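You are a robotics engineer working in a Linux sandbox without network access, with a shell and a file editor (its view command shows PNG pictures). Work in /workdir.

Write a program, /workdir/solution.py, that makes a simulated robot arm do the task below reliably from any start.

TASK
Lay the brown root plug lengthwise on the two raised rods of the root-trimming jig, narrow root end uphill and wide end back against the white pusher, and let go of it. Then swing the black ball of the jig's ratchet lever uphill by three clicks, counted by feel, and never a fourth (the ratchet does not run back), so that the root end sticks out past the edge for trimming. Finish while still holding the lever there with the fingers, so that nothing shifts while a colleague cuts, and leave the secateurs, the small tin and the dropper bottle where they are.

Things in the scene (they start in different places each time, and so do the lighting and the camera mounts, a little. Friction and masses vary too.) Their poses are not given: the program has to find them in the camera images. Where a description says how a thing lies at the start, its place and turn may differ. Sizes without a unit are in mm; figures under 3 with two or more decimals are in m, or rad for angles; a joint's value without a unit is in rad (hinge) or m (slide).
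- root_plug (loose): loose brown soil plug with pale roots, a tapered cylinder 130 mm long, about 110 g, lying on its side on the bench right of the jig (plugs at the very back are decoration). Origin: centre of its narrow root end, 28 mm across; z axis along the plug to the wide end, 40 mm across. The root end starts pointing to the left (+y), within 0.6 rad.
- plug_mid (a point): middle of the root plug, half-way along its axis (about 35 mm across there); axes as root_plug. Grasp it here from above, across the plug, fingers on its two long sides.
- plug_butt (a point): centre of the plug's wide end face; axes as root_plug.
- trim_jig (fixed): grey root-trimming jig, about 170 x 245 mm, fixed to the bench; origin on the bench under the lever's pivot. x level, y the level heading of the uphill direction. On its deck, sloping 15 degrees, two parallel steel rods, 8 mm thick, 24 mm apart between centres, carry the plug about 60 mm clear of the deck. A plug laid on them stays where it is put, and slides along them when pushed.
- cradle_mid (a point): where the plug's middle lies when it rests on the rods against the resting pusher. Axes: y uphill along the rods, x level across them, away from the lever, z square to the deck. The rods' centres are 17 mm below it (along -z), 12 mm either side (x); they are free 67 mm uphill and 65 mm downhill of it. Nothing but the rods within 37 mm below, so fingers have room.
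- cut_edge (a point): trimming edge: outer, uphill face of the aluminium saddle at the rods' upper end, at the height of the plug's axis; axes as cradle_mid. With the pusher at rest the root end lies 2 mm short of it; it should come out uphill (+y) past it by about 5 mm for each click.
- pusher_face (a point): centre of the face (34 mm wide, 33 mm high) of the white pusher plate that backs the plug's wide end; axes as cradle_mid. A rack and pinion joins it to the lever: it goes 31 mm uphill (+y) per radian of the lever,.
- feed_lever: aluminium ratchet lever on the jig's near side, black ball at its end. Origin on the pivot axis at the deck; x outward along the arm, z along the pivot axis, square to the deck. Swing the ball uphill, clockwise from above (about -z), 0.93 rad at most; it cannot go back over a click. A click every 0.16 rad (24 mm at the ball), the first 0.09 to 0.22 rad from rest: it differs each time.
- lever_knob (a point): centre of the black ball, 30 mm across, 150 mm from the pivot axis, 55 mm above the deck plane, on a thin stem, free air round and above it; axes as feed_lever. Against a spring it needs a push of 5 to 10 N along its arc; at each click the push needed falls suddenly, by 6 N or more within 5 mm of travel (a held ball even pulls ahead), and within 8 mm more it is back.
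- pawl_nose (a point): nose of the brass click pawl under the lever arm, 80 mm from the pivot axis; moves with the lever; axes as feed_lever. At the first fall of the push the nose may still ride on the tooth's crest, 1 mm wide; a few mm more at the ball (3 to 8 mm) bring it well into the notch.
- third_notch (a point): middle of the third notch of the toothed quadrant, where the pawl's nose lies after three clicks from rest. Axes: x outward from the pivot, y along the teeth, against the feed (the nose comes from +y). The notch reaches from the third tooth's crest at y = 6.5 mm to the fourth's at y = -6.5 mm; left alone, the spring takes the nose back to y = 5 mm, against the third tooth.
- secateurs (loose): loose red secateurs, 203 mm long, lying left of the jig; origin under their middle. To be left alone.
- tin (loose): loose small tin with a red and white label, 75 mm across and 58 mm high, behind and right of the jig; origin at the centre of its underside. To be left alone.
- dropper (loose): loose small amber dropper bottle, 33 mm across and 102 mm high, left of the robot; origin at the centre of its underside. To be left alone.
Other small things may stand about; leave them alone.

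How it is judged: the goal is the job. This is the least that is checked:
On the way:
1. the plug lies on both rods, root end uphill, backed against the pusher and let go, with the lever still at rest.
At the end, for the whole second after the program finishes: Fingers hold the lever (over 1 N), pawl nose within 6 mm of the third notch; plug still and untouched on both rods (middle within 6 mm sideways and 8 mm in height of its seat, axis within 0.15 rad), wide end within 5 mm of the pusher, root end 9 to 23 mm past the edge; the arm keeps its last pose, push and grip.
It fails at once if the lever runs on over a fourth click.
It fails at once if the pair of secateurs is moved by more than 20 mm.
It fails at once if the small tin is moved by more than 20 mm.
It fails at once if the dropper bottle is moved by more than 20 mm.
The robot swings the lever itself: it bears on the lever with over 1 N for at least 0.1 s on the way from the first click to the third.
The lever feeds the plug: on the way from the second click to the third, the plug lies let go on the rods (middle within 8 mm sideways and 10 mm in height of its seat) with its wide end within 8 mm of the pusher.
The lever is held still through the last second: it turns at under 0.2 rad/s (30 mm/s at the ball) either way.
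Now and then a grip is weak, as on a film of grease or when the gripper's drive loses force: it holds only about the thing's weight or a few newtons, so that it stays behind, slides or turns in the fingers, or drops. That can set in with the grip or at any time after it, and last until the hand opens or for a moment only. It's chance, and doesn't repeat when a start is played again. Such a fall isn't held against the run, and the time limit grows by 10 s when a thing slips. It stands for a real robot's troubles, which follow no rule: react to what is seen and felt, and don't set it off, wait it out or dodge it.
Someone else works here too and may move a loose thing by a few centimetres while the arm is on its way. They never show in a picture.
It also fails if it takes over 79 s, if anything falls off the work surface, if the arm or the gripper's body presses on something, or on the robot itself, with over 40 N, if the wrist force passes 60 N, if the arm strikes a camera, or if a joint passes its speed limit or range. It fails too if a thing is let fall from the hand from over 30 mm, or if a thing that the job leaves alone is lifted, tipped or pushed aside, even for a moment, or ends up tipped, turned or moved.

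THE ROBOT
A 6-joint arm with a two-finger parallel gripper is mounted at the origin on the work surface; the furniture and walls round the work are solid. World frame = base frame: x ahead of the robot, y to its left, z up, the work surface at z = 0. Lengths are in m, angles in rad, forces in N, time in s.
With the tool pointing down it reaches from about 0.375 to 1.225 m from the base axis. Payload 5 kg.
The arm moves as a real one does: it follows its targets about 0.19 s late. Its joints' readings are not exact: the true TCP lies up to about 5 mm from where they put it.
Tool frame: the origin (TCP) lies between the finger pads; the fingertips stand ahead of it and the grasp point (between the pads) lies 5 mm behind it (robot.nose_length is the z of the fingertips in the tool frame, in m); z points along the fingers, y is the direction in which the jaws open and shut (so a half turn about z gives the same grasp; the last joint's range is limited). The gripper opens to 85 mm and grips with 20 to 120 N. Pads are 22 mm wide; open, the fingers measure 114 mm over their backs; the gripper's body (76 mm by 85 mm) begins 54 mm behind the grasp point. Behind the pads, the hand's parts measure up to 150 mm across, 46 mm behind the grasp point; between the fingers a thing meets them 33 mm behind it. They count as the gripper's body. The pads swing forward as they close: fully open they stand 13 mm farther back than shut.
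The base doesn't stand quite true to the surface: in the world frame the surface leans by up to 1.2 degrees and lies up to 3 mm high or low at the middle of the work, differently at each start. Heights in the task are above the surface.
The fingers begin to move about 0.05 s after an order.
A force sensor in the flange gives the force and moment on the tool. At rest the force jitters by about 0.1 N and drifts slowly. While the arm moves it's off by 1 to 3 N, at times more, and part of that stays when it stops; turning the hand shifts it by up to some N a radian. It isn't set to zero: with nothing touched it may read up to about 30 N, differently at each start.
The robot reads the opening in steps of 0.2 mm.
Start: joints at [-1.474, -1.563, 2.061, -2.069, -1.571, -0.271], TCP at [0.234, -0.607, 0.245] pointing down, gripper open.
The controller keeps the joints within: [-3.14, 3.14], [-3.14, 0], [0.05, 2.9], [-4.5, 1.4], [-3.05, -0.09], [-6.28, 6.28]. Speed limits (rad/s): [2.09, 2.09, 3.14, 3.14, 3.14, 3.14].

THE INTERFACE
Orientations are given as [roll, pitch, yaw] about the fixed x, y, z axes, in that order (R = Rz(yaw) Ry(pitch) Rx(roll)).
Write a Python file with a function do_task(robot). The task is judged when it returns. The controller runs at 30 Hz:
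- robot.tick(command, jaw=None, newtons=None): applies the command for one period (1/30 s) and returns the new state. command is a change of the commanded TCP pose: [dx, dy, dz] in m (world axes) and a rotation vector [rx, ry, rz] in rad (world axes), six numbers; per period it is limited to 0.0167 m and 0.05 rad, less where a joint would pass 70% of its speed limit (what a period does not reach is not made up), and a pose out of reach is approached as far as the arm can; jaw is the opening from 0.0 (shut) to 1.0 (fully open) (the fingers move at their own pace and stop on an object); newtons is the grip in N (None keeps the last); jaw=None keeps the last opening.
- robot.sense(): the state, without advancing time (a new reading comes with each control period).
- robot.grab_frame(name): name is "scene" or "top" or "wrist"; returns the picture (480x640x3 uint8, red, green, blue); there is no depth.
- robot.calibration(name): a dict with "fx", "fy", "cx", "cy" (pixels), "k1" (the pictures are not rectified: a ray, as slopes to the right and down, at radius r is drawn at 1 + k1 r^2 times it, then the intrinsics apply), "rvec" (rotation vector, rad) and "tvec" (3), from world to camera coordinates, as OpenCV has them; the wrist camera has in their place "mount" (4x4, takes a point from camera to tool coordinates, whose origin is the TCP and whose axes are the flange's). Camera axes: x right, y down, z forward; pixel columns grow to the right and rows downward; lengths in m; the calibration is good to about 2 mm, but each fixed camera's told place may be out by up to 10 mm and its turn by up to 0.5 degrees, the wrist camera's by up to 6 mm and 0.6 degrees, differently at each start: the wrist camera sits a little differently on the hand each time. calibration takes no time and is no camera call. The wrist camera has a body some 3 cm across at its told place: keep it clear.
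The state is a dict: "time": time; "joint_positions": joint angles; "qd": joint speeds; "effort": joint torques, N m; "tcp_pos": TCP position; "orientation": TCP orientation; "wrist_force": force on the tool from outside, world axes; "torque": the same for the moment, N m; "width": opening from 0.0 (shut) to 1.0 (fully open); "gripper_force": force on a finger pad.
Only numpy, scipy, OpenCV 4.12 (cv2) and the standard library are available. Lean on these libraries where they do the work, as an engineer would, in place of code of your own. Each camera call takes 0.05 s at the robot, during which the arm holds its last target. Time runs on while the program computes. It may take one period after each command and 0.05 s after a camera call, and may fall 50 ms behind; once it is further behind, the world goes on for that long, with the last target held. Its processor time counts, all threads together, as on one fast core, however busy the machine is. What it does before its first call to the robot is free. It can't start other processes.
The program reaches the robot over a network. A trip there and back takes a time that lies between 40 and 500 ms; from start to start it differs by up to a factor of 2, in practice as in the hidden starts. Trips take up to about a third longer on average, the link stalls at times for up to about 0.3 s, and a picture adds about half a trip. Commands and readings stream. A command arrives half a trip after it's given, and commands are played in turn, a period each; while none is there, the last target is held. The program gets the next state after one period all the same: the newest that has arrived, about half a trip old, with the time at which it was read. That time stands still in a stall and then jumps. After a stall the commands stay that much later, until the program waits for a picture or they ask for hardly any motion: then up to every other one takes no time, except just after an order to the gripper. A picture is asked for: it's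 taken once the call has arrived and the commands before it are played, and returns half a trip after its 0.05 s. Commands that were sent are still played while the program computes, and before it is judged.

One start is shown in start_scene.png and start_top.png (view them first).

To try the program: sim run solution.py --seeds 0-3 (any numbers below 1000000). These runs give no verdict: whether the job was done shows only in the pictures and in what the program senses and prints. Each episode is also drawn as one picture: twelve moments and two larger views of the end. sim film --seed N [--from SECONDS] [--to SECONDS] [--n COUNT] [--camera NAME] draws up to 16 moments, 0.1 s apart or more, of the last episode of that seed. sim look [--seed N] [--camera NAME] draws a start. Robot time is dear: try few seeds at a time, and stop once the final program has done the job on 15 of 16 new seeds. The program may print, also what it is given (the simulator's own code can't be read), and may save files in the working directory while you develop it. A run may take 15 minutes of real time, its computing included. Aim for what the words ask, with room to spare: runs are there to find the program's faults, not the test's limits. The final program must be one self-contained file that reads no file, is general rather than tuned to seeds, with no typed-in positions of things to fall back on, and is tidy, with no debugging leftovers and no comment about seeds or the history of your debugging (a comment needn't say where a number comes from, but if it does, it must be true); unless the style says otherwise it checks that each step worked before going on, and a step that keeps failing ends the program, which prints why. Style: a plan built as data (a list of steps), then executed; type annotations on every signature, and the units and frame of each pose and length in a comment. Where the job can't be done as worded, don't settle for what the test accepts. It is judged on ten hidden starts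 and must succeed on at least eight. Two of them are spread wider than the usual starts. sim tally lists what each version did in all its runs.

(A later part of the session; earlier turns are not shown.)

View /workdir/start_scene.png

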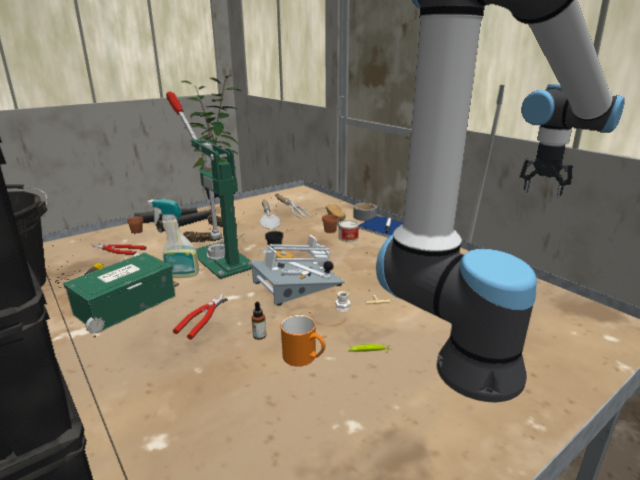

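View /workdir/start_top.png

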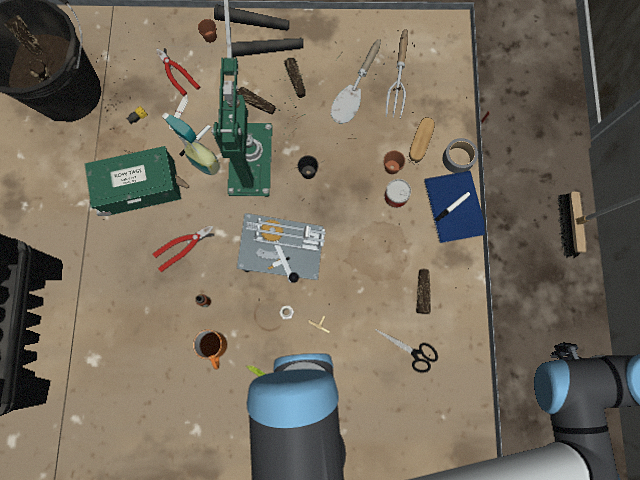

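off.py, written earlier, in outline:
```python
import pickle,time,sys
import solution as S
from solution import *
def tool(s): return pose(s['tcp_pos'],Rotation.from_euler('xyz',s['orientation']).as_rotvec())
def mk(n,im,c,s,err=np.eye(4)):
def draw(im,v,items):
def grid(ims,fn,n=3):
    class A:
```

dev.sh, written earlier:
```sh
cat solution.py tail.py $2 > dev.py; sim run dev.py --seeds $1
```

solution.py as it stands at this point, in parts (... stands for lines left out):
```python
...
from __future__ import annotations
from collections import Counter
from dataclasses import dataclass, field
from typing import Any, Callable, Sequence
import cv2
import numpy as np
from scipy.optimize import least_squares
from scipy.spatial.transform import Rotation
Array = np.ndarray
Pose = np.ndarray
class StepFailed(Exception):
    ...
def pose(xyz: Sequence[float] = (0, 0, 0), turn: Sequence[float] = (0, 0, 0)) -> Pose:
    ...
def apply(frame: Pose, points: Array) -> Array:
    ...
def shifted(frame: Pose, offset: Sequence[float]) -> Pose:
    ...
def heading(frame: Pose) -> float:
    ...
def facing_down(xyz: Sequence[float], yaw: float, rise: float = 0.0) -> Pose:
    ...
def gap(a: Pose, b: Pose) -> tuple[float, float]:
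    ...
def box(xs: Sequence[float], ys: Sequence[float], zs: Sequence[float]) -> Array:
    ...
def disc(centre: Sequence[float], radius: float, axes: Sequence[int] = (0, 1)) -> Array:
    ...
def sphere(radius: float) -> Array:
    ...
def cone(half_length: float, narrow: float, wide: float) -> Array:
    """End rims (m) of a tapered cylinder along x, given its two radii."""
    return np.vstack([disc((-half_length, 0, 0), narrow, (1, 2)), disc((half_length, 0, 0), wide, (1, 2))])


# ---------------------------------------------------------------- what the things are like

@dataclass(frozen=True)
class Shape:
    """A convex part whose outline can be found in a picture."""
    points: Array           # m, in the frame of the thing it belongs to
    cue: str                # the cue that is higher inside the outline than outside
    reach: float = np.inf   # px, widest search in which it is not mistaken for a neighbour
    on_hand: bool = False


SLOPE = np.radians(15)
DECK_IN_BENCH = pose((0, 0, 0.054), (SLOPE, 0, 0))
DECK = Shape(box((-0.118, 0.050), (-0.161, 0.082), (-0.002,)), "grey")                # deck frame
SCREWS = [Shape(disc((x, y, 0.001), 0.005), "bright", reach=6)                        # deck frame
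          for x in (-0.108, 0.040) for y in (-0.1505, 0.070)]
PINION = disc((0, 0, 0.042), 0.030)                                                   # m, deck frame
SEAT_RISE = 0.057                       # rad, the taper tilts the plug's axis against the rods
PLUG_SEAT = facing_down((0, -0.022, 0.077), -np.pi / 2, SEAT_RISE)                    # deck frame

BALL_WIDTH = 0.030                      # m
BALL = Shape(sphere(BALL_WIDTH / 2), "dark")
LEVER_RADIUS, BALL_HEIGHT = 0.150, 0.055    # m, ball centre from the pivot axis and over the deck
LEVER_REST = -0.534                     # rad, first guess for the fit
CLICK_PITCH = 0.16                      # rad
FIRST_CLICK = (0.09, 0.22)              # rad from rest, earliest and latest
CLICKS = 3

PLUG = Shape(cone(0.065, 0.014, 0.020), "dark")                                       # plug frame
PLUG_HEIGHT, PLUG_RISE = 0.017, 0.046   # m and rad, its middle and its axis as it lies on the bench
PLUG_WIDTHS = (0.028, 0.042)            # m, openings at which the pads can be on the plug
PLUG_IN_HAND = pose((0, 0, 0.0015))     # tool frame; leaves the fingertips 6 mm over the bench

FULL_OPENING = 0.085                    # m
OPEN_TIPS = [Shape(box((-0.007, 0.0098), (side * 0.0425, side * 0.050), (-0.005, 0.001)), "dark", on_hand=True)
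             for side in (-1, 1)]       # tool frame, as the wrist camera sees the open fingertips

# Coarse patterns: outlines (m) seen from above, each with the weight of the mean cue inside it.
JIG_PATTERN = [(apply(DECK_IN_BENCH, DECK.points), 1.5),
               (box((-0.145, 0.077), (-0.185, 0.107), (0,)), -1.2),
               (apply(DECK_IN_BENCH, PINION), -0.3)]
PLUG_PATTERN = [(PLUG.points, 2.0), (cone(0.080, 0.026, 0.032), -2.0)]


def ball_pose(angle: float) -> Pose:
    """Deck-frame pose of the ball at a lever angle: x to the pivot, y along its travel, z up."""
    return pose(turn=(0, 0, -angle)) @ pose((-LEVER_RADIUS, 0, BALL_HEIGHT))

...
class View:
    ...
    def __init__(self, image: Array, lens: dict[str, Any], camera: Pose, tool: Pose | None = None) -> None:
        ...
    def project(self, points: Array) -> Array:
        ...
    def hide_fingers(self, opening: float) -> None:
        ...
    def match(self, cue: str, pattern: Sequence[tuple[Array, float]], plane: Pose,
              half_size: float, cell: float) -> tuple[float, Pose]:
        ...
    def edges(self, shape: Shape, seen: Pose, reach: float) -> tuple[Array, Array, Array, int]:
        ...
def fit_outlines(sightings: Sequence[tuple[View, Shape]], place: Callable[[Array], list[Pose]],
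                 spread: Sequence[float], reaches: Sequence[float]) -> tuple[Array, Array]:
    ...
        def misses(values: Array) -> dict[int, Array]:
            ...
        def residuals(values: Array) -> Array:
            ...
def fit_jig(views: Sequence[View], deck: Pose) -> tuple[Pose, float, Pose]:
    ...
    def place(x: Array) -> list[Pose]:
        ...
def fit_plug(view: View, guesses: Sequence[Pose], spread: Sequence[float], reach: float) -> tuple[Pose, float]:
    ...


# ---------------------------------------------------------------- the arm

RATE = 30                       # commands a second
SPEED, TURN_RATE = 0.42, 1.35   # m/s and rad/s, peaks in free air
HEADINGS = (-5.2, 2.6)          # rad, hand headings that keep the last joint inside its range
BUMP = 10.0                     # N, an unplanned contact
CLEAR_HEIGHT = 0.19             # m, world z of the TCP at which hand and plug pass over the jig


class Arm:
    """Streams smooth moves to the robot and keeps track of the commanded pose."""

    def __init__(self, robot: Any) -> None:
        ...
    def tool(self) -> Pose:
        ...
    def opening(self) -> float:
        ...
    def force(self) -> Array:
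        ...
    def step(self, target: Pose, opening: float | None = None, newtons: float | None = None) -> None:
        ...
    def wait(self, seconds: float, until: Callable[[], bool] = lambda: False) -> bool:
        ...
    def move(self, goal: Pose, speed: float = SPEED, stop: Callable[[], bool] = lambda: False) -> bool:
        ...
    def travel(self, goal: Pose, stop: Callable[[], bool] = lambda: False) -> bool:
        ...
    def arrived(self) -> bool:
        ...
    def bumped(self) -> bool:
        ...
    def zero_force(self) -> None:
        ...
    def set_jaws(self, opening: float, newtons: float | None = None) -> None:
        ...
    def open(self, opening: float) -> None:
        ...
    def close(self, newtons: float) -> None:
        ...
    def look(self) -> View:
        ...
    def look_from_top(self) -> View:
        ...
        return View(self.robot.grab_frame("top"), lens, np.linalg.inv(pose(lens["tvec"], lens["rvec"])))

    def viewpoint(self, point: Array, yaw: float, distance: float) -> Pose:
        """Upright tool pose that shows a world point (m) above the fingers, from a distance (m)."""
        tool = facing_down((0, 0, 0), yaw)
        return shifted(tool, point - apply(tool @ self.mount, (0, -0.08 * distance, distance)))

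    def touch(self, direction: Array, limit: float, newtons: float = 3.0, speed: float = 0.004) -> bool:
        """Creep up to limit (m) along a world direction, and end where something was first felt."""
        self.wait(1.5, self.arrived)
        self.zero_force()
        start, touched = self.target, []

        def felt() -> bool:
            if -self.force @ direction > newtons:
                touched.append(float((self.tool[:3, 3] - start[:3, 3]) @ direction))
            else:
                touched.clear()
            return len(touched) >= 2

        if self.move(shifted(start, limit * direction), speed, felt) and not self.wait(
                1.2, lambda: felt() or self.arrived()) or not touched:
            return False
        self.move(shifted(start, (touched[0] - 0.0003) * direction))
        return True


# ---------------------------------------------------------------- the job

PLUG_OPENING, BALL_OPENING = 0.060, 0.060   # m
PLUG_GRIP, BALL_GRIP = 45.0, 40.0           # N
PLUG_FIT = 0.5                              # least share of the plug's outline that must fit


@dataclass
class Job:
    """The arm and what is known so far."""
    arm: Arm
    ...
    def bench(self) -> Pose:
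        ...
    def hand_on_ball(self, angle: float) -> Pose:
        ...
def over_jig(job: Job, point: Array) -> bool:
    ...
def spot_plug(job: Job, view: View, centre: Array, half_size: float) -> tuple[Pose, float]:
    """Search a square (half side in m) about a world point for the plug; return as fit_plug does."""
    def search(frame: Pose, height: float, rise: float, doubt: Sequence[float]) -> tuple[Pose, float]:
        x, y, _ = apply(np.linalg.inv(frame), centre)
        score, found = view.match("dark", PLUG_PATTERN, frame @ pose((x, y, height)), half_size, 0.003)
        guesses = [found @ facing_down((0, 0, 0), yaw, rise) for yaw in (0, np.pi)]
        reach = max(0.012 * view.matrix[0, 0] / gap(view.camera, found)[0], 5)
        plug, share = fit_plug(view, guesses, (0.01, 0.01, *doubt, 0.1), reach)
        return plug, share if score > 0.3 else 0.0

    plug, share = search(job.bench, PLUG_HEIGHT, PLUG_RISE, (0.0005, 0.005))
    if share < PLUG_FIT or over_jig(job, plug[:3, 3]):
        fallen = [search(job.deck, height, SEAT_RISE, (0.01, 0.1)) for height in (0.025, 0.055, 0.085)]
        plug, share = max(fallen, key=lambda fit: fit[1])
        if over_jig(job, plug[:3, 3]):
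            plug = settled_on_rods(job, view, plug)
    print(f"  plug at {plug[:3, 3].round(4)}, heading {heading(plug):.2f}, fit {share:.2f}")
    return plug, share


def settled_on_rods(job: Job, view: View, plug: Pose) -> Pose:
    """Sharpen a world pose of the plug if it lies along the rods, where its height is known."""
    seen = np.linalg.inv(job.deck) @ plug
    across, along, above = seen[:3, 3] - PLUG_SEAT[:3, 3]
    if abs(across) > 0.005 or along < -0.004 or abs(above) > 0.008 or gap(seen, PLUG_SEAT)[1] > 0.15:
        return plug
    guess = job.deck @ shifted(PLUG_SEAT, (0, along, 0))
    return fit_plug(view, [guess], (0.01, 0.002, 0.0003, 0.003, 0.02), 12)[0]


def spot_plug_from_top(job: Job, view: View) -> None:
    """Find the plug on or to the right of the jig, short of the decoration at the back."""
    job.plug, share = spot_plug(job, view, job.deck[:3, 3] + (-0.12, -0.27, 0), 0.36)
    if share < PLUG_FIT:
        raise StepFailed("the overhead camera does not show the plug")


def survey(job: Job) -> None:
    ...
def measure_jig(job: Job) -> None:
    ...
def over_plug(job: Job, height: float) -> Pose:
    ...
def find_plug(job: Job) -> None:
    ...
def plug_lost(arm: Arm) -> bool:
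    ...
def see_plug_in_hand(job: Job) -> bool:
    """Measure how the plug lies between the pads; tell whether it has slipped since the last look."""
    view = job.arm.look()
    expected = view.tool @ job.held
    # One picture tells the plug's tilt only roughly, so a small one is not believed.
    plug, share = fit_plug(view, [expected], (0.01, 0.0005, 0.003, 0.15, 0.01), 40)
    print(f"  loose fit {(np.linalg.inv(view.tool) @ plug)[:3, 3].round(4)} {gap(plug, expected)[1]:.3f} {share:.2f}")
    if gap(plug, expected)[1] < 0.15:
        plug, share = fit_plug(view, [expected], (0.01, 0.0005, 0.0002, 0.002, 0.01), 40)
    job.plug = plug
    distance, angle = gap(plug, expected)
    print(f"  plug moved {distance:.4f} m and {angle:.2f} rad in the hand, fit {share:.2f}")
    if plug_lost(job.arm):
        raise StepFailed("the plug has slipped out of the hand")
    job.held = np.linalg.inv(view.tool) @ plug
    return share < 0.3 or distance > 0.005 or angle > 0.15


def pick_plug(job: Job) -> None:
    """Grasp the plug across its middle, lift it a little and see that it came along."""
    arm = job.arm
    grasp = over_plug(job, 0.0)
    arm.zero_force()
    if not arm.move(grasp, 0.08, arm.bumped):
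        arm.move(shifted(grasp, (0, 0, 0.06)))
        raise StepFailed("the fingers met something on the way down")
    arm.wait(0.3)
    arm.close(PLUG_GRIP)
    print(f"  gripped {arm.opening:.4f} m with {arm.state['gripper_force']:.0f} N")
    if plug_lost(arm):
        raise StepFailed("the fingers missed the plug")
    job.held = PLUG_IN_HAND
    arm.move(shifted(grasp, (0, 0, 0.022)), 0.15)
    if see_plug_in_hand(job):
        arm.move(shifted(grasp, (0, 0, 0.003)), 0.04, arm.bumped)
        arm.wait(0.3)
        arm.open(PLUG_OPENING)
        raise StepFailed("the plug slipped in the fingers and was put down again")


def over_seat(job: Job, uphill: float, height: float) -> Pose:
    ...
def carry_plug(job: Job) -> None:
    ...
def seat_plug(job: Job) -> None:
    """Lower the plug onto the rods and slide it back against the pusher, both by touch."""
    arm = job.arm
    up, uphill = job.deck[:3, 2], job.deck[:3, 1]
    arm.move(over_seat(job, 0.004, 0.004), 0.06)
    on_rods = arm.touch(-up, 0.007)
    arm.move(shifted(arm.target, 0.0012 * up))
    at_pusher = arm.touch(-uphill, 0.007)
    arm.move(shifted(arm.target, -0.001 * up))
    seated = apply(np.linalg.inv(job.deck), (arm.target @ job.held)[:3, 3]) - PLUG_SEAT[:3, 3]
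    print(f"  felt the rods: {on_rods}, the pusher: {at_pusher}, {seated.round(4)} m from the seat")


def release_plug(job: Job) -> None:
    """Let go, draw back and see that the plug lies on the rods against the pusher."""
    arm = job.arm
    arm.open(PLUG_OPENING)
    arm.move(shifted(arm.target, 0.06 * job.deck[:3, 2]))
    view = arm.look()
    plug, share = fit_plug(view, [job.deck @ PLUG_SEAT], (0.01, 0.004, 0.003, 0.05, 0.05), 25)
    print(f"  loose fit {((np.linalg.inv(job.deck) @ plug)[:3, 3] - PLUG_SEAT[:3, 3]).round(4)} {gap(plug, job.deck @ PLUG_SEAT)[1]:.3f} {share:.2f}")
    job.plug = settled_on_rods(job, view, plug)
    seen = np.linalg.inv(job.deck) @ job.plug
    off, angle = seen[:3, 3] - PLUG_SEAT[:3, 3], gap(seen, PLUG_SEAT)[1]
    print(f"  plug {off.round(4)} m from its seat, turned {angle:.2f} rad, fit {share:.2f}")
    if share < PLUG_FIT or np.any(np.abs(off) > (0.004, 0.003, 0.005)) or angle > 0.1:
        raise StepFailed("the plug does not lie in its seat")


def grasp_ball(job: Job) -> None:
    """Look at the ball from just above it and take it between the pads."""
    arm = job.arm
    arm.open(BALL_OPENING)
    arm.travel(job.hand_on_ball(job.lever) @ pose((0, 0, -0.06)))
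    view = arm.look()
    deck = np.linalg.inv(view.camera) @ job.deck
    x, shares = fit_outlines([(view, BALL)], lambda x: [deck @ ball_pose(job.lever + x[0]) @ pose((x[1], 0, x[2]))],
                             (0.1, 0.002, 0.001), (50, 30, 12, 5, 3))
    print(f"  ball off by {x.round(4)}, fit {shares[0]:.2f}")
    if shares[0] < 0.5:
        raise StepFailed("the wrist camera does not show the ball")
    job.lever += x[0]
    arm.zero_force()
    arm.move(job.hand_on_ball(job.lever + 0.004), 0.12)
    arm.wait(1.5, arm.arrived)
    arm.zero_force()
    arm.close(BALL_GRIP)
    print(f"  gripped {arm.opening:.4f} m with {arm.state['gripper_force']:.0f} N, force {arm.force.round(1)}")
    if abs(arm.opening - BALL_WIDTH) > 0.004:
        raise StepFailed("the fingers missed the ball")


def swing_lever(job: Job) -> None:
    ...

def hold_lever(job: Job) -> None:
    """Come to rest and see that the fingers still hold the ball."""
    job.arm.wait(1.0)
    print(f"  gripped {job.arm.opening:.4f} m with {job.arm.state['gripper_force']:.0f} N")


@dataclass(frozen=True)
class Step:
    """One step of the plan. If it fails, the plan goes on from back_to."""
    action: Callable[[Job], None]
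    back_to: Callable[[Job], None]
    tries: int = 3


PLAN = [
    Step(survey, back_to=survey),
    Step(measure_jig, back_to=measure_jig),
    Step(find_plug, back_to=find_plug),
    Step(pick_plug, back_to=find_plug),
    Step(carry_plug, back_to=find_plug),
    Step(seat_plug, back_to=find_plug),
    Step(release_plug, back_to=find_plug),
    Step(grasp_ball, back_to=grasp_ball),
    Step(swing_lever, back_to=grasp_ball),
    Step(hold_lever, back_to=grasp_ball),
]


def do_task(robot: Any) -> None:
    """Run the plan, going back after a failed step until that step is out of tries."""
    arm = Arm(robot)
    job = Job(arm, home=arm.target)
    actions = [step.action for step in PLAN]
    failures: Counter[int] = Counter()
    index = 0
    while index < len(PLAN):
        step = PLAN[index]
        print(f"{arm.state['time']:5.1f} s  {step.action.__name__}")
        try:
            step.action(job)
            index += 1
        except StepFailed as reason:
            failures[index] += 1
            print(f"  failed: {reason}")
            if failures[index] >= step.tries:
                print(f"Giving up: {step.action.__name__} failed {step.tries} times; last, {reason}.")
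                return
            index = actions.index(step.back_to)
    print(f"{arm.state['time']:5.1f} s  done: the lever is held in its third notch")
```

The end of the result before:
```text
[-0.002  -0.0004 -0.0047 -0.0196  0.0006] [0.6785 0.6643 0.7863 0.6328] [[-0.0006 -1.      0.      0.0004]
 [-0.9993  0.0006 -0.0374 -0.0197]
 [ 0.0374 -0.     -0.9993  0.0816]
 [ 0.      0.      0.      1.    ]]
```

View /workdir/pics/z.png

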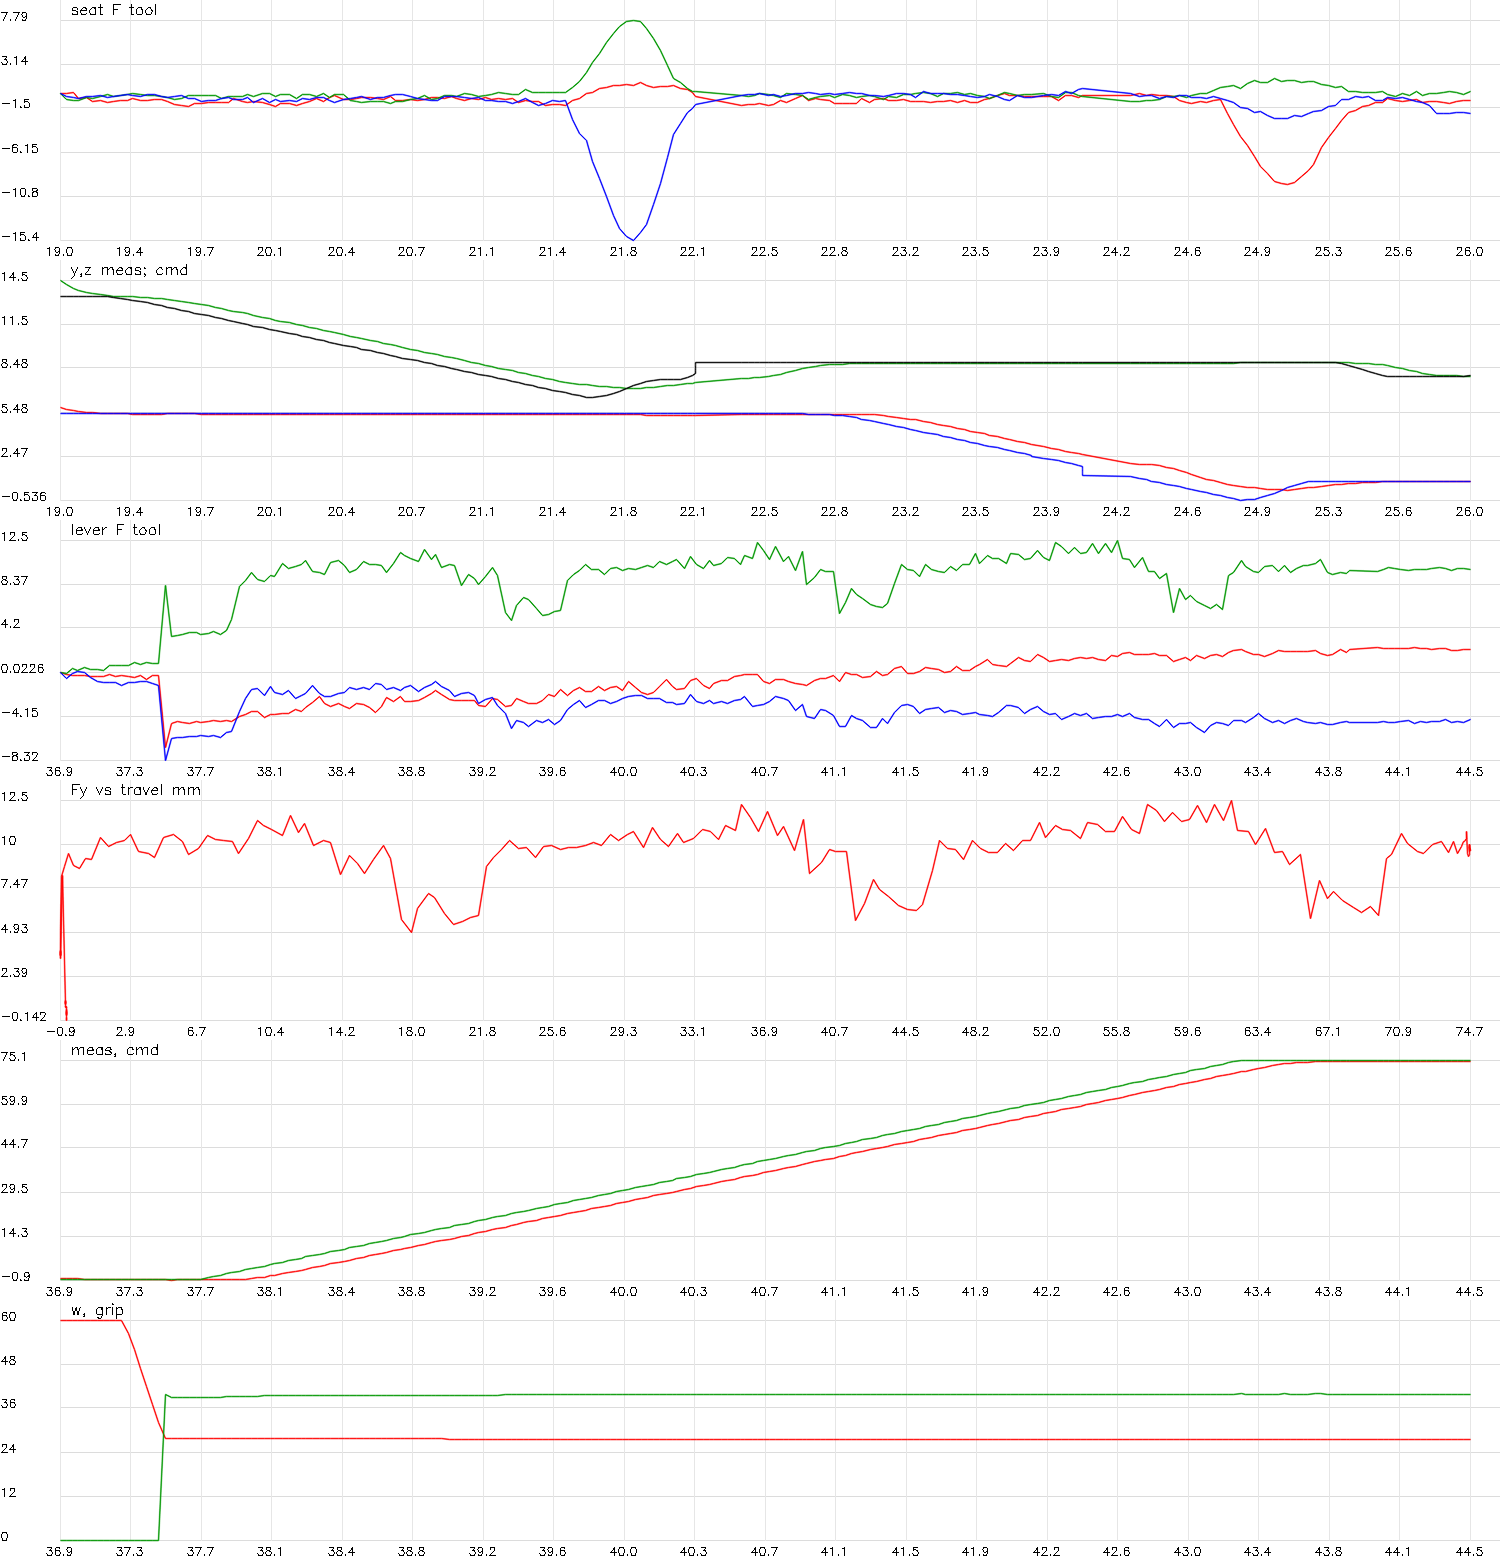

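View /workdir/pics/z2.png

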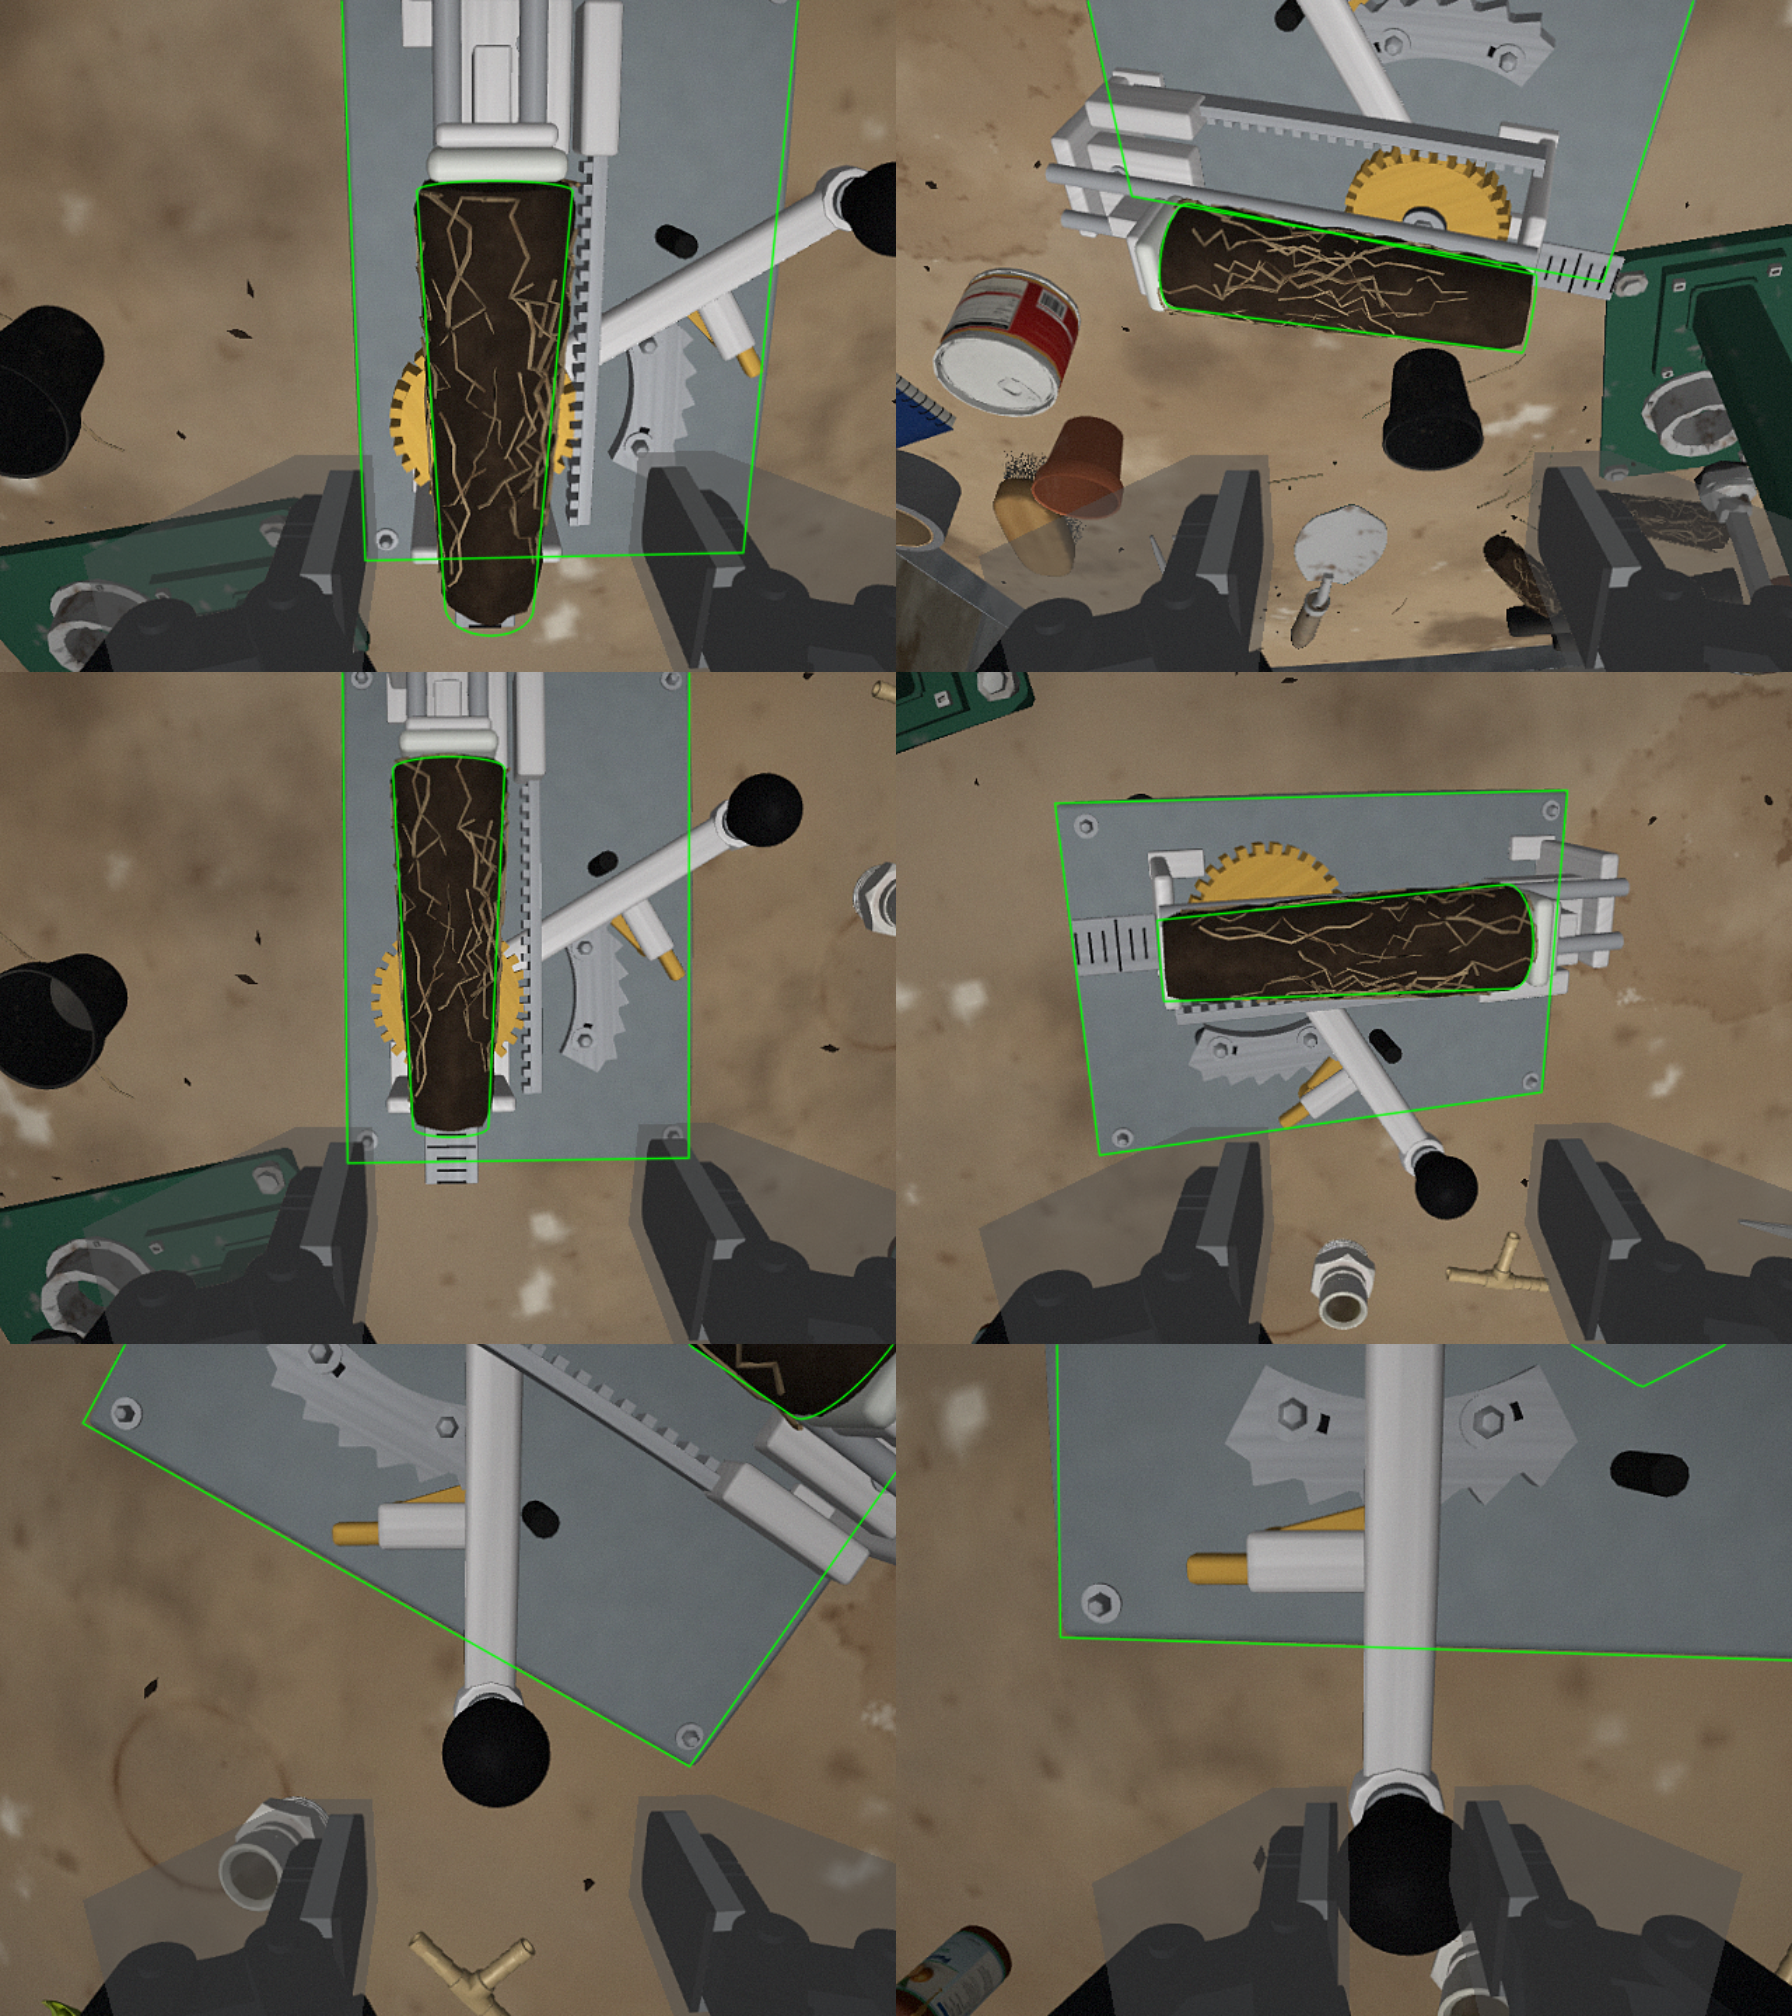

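```bash
cd /workdir; cat > t2.py <<'E'
from off import *
from scipy.optimize import minimize
D=pickle.load(open('data/r008163.pkl','rb'));deck=D['deck'];pics=D['pics']
e=np.linalg.inv(pics[1][2]['mount'])@D['mount']
V=[mk(*p,e) for p in pics]
o,l=pickle.load(open('data/p1.pkl','rb'));U=[mk(*o[i],e) for i in (3,10,11)]+[V[3],V[4]]
seat=deck@PLUG_SEAT;b0=facing_down((.5395,-.1775,.021),1.67,.046)
def run(prof,show=False):
    sh=Shape(np.vstack([disc((x/1e3,0,0),r/1e3,(1,2)) for x,r in prof]),'dark');tot=0
    for vs,g in (([V[i] for i in (7,8,9,10)],seat),(U,b0)):
        x,s=fit_outlines([(v,sh) for v in vs],lambda x:[np.linalg.inv(v.camera)@g@pose(x[:3],(0,*x[3:])) for v in vs],(.01,.01,.01,.1,.1),(10,5,4));tot+=s.mean()
        if show:
            print(x,s)
            for v in vs:
                p,q=fit_plug(v,[g],(.01,.01,.01,.1,.1),20);print('   single',(np.linalg.inv(g)@p)[:3,3],(np.linalg.inv(g)@p)[2,0],q)
    if show:
        for v in V[5:7]:
            g=v.tool@PLUG_IN_HAND;p,q=fit_plug(v,[g],(0.01, 0.0005, 0.003, 0.15, 0.01),40);print('   hand',(np.linalg.inv(g)@p)[:3,3],(np.linalg.inv(g)@p)[2,0],q)
    return tot/2
f=lambda a:[(-65+a[5],a[0]),(-55,a[1]),(0,a[2]),(55,a[3]),(65,a[4])]
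a=np.array([13,15,18,20.3,19.5,0]);best=run(f(a))
for step in (1,.5,.25):
  for it in range(2):
    for k in range(6):
        for sg in (1,-1):
            b=a.copy();b[k]+=sg*step;r=run(f(b))
            if r>best: best,a=r,b
print(a,best)
print(run([(-65,14),(65,20)],True))
S.PLUG=Shape(np.vstack([disc((x/1e3,0,0),r/1e3,(1,2)) for x,r in f(a)]),'dark');run(f(a),True)
E
python3 t2.py
```

```text
[13.5  15.5  17.   20.3  19.25  1.  ] 0.8928435952835179
[-0.0021 -0.0004 -0.0047 -0.0196  0.0007] [0.6792 0.6647 0.7856 0.6325]
   single [-0.0028 -0.0003 -0.0058] -0.07691974560303079 0.7271002926469208
   single [-0.004   0.0024 -0.0069] -0.023722731052641746 0.7538206639456702
   single [-0.0008 -0.0006 -0.0047] -0.11011692658149692 0.8093904480878257
   single [ 0.0007 -0.0029 -0.0111] 0.24281913669559999 0.7481277581939049
[-0.0005 -0.     -0.0001  0.0807  0.0022] [0.7942 0.8485 0.776  0.8731 0.7357]
   single [ 0.0009 -0.0001 -0.0025] 0.17557074456424002 0.9010586984773966
   single [-0.0007 -0.0001 -0.0013] -0.11396230970375086 0.857656703782544
   single [-0.001   0.     -0.0003] -0.10030902716916336 0.7896840308672951
   single [-0.0006 -0.     -0.0017] -0.11993841201744754 0.8877814641404216
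   single [-0.0001  0.     -0.0012] -0.08882387041207918 0.7521771720241877
   hand [ 0.0004  0.0001 -0.0015] -0.016993959289897647 0.6976668860168083
   hand [ 0.0004  0.0002 -0.0013] -0.008248235356375987 0.6937193990157886
0.747999743624022
[-0.0014 -0.0004 -0.0038 -0.0046  0.0034] [0.7925 0.9227 0.8942 0.8806]
   single [-0.0026 -0.0002 -0.0024] 0.00279555246513404 0.8279301693854367
   single [-0.0017 -0.     -0.0043] 0.018134187610888176 0.9307899114650932
   single [-0.001  -0.0003 -0.0023] 0.0006858493254465833 0.9246772821271536
   single [-0.0015 -0.0008 -0.0049] 0.02787802902970354 0.8915564678403162
[-0.      0.0001  0.0019  0.0115  0.0037] [0.9369 0.9283 0.8905 0.9387 0.8715]
   single [-0.0004  0.0001  0.0027] -0.036316166678098734 0.9480389167568426
   single [0.     0.0001 0.002 ] 0.00225022471372209 0.9316069570265474
   single [0.0001 0.     0.0018] -0.008427914584254334 0.8934759298505411
   single [-0.0002  0.0001  0.002 ] -0.005882681091880601 0.9399356940684923
   single [0.0001 0.0001 0.0018] -0.012953275319204826 0.8717455939679665
   hand [0.0001 0.0001 0.0017] -0.009701121547382568 0.7529218866202125
   hand [0.0001 0.0001 0.0017] -0.0038555723436319257 0.7646735671256044
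```

```bash
cd /workdir; cat > ed.py <<'E'
s=open('solution.py').read()
def rep(a,b):
    global s
    assert s.count(a)==1,a
    s=s.replace(a,b)
def between(a,b,new):
    global s
    i=s.index(a);j=s.index(b,i);s=s[:i]+new+s[j:]
def save(): open('solution.py','w').write(s)
E
python3 - <<'E'
exec(open('ed.py').read())
between("def cone(","# ------",'''def turned(*profile: tuple[float, float]) -> Array:
    """Rim points of a round body along x, from (x, radius) pairs in m."""
    return np.vstack([disc((x, 0, 0), radius, (1, 2)) for x, radius in profile])


''')
rep("pose((0, 0, 0.054), (SLOPE","pose((0, 0, 0.056), (SLOPE")
rep("SEAT_RISE = 0.057","SEAT_RISE = 0.053")
rep("(0, -0.022, 0.077)","(0, -0.021, 0.081)")
rep('''PLUG = Shape(cone(0.065, 0.014, 0.020), "dark")                                       # plug frame''',
'''PLUG = Shape(turned((-0.064, 0.0135), (-0.055, 0.0155), (0.055, 0.0203), (0.065, 0.0193)),
             "dark")                    # plug frame, with its roots''')
rep("= 0.017, 0.046 ","= 0.018, 0.046 ")
rep("pose((0, 0, 0.0015))     #","pose((0, 0, 0.0005))     #")
rep("(cone(0.080, 0.026, 0.032), -2.0)","(turned((-0.080, 0.026), (0.080, 0.032)), -2.0)")
rep("""CLICKS = 3
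""","""CLICKS = 3
FELT_LATE = 0.02                        # rad past a tooth's crest at which its click is felt
INTO_NOTCH = 0.06                       # rad from there to the middle of the notch
""")
rep("(0.0005, 0.005))","(0.0015, 0.005))")
rep("""        if over_jig(job, plug[:3, 3]):
            plug = settled_on_rods(job, view, plug)
""","")
between("def settled_on_rods","def spot_plug_from_top","")
between("    def touch(","# -------",'''    def touch(self, direction: Array, limit: float) -> bool:
        """Creep up to limit (m) along a world direction, and end where something was first felt.

        The target never runs more than TOUCH_LEAD ahead of the last reading, which bounds the
        force whatever the delay of the link.
        """
        self.wait(1.5, self.arrived)
        self.zero_force()
        start, sent, free = self.target, 0.0, 0.0
        for _ in range(8 * RATE):
            reached = float((self.tool[:3, 3] - start[:3, 3]) @ direction)
            resistance = -self.force @ direction
            if resistance > TOUCH_FORCE:
                self.step(shifted(start, max(free, reached - 0.0005) * direction))
                return True
            if resistance < TOUCH_FORCE / 2:
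                free = reached
            if reached > limit - 0.0003:
                break
            sent = min(sent + TOUCH_SPEED / RATE, reached + TOUCH_LEAD, limit)
            self.step(shifted(start, sent * direction))
        return False


''')
rep("BUMP = 10.0 ","TOUCH_SPEED, TOUCH_LEAD, TOUCH_FORCE = 0.004, 0.0014, 3.5   # m/s, m and N, for feeling a contact\nBUMP = 12.0 ")
between("    # One picture tells the plug's tilt","def pick_plug",'''    spread = (0.01, 0.0005, 0.002, 0.03, 0.01)
    plug, share = fit_plug(view, [expected], spread, 40)
    if share < 0.62:
        tilted = [expected @ pose(turn=(0, tilt, 0)) for tilt in (0, -0.45, -0.3, -0.15, 0.15, 0.3, 0.45)]
        plug, share = fit_plug(view, tilted, spread, 60)
    if plug_lost(job.arm):
        raise StepFailed("the plug has slipped out of the hand")
    job.plug, job.held = plug, np.linalg.inv(view.tool) @ plug
    distance, angle = gap(plug, expected)
    print(f"  plug moved {distance:.4f} m and {angle:.2f} rad in the hand, fit {share:.2f}")
    return share < 0.4 or distance > 0.005 or angle > 0.12


''')
rep("""    arm.move(over_seat(job, 0.004, 0.004), 0.06)
    on_rods = arm.touch(-up, 0.007)""","""    arm.move(over_seat(job, 0.003, 0.004), 0.06)
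    on_rods = arm.touch(-up, 0.008)""")
between("    view = arm.look()\n    plug, share = fit_plug(view, [job.deck @ PLUG_SEAT]","    seen = np.linalg.inv(job.deck) @ job.plug\n    off","""    job.plug, share = fit_plug(arm.look(), [job.deck @ PLUG_SEAT], (0.01, 0.004, 0.002, 0.02, 0.05), 25)
""")
rep("(0.004, 0.003, 0.005)","(0.004, 0.003, 0.006)")
rep("PLUG_OPENING, BALL_OPENING = 0.060, 0.060   # m\nPLUG_GRIP, BALL_GRIP = 45.0, 40.0  ","PLUG_OPENING = 0.060                        # m\nPLUG_GRIP, BALL_GRIP = 45.0, 35.0  ")
rep("PLUG_FIT = 0.5 ","SWING_RATE, SWING_LEAD = 0.07, 0.05         # rad/s, and rad by which the target may lead the reading\nCLICK_FALL = 2.4                            # N, fall of the smoothed push that counts as a click\nPLUG_FIT = 0.6 ")
rep("FULL_OPENING = 0.085","BALL_WIDTHS = (0.024, 0.032)            # m, openings at which the pads hold the ball\n\nFULL_OPENING = 0.085")
between("def grasp_ball(","@dataclass(frozen=True)\nclass Step",'''def note_click(job: Job, angle: float) -> None:
    """Book a click at a lever angle (rad), and any that must have gone by unfelt before it."""
    if job.clicks:
        count = len(job.clicks) + round((angle - job.clicks[-1]) / CLICK_PITCH)
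    else:
        count = 1 + round((angle - FELT_LATE - job.rest - np.mean(FIRST_CLICK)) / CLICK_PITCH)
    job.clicks = [angle - CLICK_PITCH * earlier for earlier in reversed(range(max(count, 1)))]
    print(f"  click {len(job.clicks)} at {angle - job.rest:.3f} rad from rest")


def ball_held(arm: Arm) -> bool:
    """Whether the pads are shut on the ball."""
    return BALL_WIDTHS[0] < arm.opening < BALL_WIDTHS[1]


def find_ball(job: Job) -> None:
    """Look at the ball from just above it. A lever that has been let go lies back against a tooth."""
    arm = job.arm
    arm.open(FULL_OPENING)
    arm.travel(job.hand_on_ball(job.lever) @ pose((0, 0, -0.06)))
    view = arm.look()
    deck = np.linalg.inv(view.camera) @ job.deck
    fits = []
    for guess in (job.lever, job.lever - CLICK_PITCH / 2, job.lever - CLICK_PITCH):
        x, shares = fit_outlines([(view, BALL)], lambda x: [deck @ ball_pose(guess + x[0]) @ pose((x[1], 0, x[2]))],
                                 (0.1, 0.002, 0.001), (30, 20, 10, 5, 3))
        fits.append((shares[0], guess + x[0]))
    share, angle = max(fits)
    print(f"  ball at {angle - job.rest:.3f} rad from rest, fit {share:.2f}")
    if share < 0.6:
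        raise StepFailed("the wrist camera does not show the ball")
    job.lever = angle
    if angle - job.rest < FIRST_CLICK[0] / 2:
        job.rest, job.clicks = angle, []
    else:
        note_click(job, angle)


def grasp_ball(job: Job) -> None:
    """Take the ball between the pads, a hair ahead so as not to press the lever backwards."""
    arm = job.arm
    job.lever += 0.004
    arm.set_jaws(PLUG_OPENING)
    arm.move(job.hand_on_ball(job.lever), 0.12)
    arm.wait(0.4)
    arm.zero_force()
    arm.close(BALL_GRIP)
    print(f"  gripped {arm.opening:.4f} m with {arm.state['gripper_force']:.0f} N")
    if not ball_held(arm):
        raise StepFailed("the fingers missed the ball")


def push_has_fallen(trace: Sequence[tuple[float, float]]) -> bool:
    """Whether the latest of some (lever angle in rad, push in N) readings lie well under those before."""
    angles, pushes = np.array(trace).T
    behind = angles[-1] - angles
    before = pushes[(behind > 0.012) & (behind < 0.06)]
    return len(before) >= 5 and np.quantile(before, 0.6) - np.median(pushes[-3:]) > CLICK_FALL


def swing_lever(job: Job) -> None:
    """Swing the ball uphill, counting the falls of the push, and stop in the middle of the third notch.

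    The target goes no further than the notch after the last click counted, so a late
    reading cannot carry the lever over a fourth tooth.
    """
    arm = job.arm
    sent, read_at = job.lever, -1.0
    trace: list[tuple[float, float]] = []
    for _ in range(25 * RATE):
        x, y, _ = apply(np.linalg.inv(job.deck), arm.tool[:3, 3])
        job.lever = float(np.arctan2(y, -x))
        if not ball_held(arm) or np.linalg.norm(arm.force) > 35:
            raise StepFailed("the ball does not follow the fingers")
        if job.clicks:
            earliest, latest = job.clicks[-1] + CLICK_PITCH - 0.035, job.clicks[-1] + CLICK_PITCH
        else:
            earliest, latest = job.rest + FIRST_CLICK[0] - 0.02, job.rest + FIRST_CLICK[1] + FELT_LATE
        counting = len(job.clicks) < CLICKS
        goal = (latest if counting else job.clicks[-1]) + INTO_NOTCH
        if counting and arm.state["time"] > read_at:
            read_at = arm.state["time"]
            trace.append((job.lever, -arm.force @ (job.deck @ ball_pose(job.lever))[:3, 1]))
            if job.lever > earliest and push_has_fallen(trace):
                note_click(job, job.lever)
                continue
        if job.lever > goal - 0.004:
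            if counting:
                raise StepFailed(f"click {len(job.clicks) + 1} was not felt")
            return
        sent = max(sent, min(sent + SWING_RATE / RATE, job.lever + SWING_LEAD, goal))
        arm.step(job.hand_on_ball(sent))
    raise StepFailed("the lever does not advance")


def hold_lever(job: Job) -> None:
    """Come to rest and see that the fingers still bear on the ball."""
    arm = job.arm
    arm.wait(0.8)
    print(f"  holding {job.lever - job.rest:.3f} rad from rest with {arm.state['gripper_force']:.0f} N")
    if not ball_held(arm) or arm.state["gripper_force"] < 2:
        raise StepFailed("the fingers have lost the ball")


''')
between("    Step(grasp_ball,","]\n\n\ndef do_task",'''    Step(find_ball, back_to=find_ball),
    Step(grasp_ball, back_to=find_ball),
    Step(swing_lever, back_to=find_ball),
    Step(hold_lever, back_to=find_ball),
''')
save()
E
sh dev.sh 1-4
```

```text
seed 1: ran (38.43 s, 0.71 s of it while the program computed)
  peaks (forces smoothed over 0.04 s; joint_speed as a share of its limit): {'wrist_N': 11.98, 'joint_speed': 0.49}
  printed:
      0.0 s  survey
      jig at [0.62 0.15], heading 0.21, match 0.51
      plug at [ 0.5572 -0.2543  0.0179], heading -2.85, fit 0.99
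      0.0 s  measure_jig
      outline on edges: deck [0.88 0.85], ball [0.91 0.98]
      pivot at [0.6268 0.1363 0.0557], lever at -0.536, camera off by [ 0.0032 -0.0034  0.0014]
      5.5 s  find_plug
      plug at [ 0.569  -0.2696  0.0183], heading -2.86, fit 0.93
      plug at [ 0.5684 -0.2694  0.0182], heading -2.86, fit 0.87
      9.2 s  pick_plug
      gripped 0.0354 m with 44 N
      plug moved 0.0007 m and 0.01 rad in the hand, fit 0.82
     12.1 s  carry_plug
      plug moved 0.0002 m and 0.00 rad in the hand, fit 0.79
     16.7 s  seat_plug
      felt the rods: True, the pusher: True, [-0.     -0.0007  0.0015] m from the seat
     21.1 s  release_plug
      plug [ 0.0003  0.0019 -0.0016] m from its seat, turned 0.01 rad, fit 0.81
     22.5 s  find_ball
      ball at -0.006 rad from rest, fit 0.99
     25.9 s  grasp_ball
      gripped 0.0277 m with 34 N
     27.8 s  swing_lever
      click 1 at 0.178 rad from rest
      click 2 at 0.341 rad from rest
      click 3 at 0.479 rad from rest
     36.1 s  hold_lever
      holding 0.535 rad from rest with 35 N
     36.9 s  done: the lever is held in its third notch
    log 003566
seed 2: ran (39.33 s, 0.74 s of it while the program computed)
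  peaks (forces smoothed over 0.04 s; joint_speed as a share of its limit): {'wrist_N': 18.47, 'joint_speed': 0.5}; upsets: ['root_plug was moved 19 mm at 7.5 s']
  printed:
      0.0 s  survey
      jig at [0.625 0.065], heading -0.21, match 0.47
      plug at [ 0.4357 -0.4194  0.0179], heading 2.34, fit 0.98
      0.0 s  measure_jig
      outline on edges: deck [0.88 0.87], ball [0.9  0.96]
      pivot at [0.6147 0.0634 0.0576], lever at -0.537, camera off by [-0.0012 -0.0053 -0.0006]
      5.3 s  find_plug
      plug at [ 0.4487 -0.4339  0.0109], heading 2.35, fit 0.95
      plug at [ 0.4484 -0.4334  0.0116], heading 2.35, fit 0.86
      9.5 s  pick_plug
      gripped 0.0354 m with 43 N
      plug moved 0.0018 m and 0.01 rad in the hand, fit 0.79
     12.3 s  carry_plug
      plug moved 0.0010 m and 0.00 rad in the hand, fit 0.79
     17.7 s  seat_plug
      felt the rods: True, the pusher: True, [-0.     -0.0008  0.0006] m from the seat
     22.3 s  release_plug
      plug [ 0.0002  0.0021 -0.0015] m from its seat, turned 0.01 rad, fit 0.84
     23.8 s  find_ball
      ball at -0.009 rad from rest, fit 0.99
     27.2 s  grasp_ball
      gripped 0.0277 m with 34 N
     29.1 s  swing_lever
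      click 1 at 0.143 rad from rest
      click 2 at 0.316 rad from rest
      click 3 at 0.454 rad from rest
     37.0 s  hold_lever
      holding 0.510 rad from rest with 35 N
     37.6 s  done: the lever is held in its third notch
    log 009125
seed 3: ran (39.3 s, 0.71 s of it while the program computed)
  peaks (forces smoothed over 0.04 s; joint_speed as a share of its limit): {'wrist_N': 11.99, 'joint_speed': 0.54}; upsets: ['root_plug was moved 25 mm at 1.4 s']
  printed:
      0.0 s  survey
      jig at [0.605 0.05 ], heading 0.00, match 0.45
      plug at [ 0.5459 -0.3192  0.018 ], heading 0.43, fit 0.99
      0.0 s  measure_jig
      outline on edges: deck [0.89 0.85], ball [0.91 0.97]
      pivot at [0.6059 0.0569 0.0557], lever at -0.537, camera off by [-0.0014 -0.0012  0.0037]
      5.2 s  find_plug
      plug at [ 0.5368 -0.2899  0.0139], heading 0.43, fit 0.92
      plug at [ 0.5371 -0.29    0.0138], heading 0.43, fit 0.87
      9.3 s  pick_plug
      gripped 0.0354 m with 44 N
      plug moved 0.0004 m and 0.00 rad in the hand, fit 0.72
     12.3 s  carry_plug
      plug moved 0.0002 m and 0.00 rad in the hand, fit 0.74
     17.0 s  seat_plug
      felt the rods: True, the pusher: True, [-0.     -0.0007  0.0001] m from the seat
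     21.6 s  release_plug
      plug [ 0.0002  0.0013 -0.0011] m from its seat, turned 0.00 rad, fit 0.83
     23.0 s  find_ball
      ball at -0.007 rad from rest, fit 0.99
     26.4 s  grasp_ball
      gripped 0.0277 m with 34 N
     28.3 s  swing_lever
      click 1 at 0.199 rad from rest
      click 2 at 0.360 rad from rest
      click 3 at 0.519 rad from rest
     37.0 s  hold_lever
      holding 0.575 rad from rest with 35 N
     37.8 s  done: the lever is held in its third notch
    log 020961
seed 4: ran (40.42 s, 0.68 s of it while the program computed)
  peaks (forces smoothed over 0.04 s; joint_speed as a share of its limit): {'wrist_N': 13.94, 'joint_speed': 0.49}
  printed:
      0.0 s  survey
      jig at [0.64 0.09], heading -0.21, match 0.48
      plug at [ 0.5188 -0.2682  0.018 ], heading 1.75, fit 0.97
      0.0 s  measure_jig
      outline on edges: deck [0.89 0.86], ball [0.92 0.98]
      pivot at [0.6461 0.0879 0.059 ], lever at -0.536, camera off by [-0.0007  0.0016 -0.0029]
      5.4 s  find_plug
      plug at [ 0.5319 -0.2751  0.0223], heading 1.75, fit 0.94
      plug at [ 0.5317 -0.2747  0.0223], heading 1.75, fit 0.87
     10.0 s  pick_plug
      gripped 0.0354 m with 44 N
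      plug moved 0.0003 m and 0.01 rad in the hand, fit 0.71
     13.1 s  carry_plug
      plug moved 0.0007 m and 0.00 rad in the hand, fit 0.72
     18.4 s  seat_plug
      felt the rods: True, the pusher: True, [ 0.     -0.0006 -0.0008] m from the seat
     23.2 s  release_plug
      plug [ 0.0003  0.0013 -0.0023] m from its seat, turned 0.00 rad, fit 0.85
     24.7 s  find_ball
      ball at -0.008 rad from rest, fit 0.99
     28.0 s  grasp_ball
      gripped 0.0277 m with 34 N
     29.9 s  swing_lever
      click 1 at 0.151 rad from rest
      click 2 at 0.312 rad from rest
      click 3 at 0.472 rad from rest
     38.1 s  hold_lever
      holding 0.528 rad from rest with 35 N
     38.8 s  done: the lever is held in its third notch
    log 028376
seed 1 drawn, picture: /workdir/pics/film_9_1.png
seed 2 drawn, picture: /workdir/pics/film_9_2.png
seed 3 drawn, picture: /workdir/pics/film_9_3.png
seed 4 drawn, picture: /workdir/pics/film_9_4.png
4 run
```

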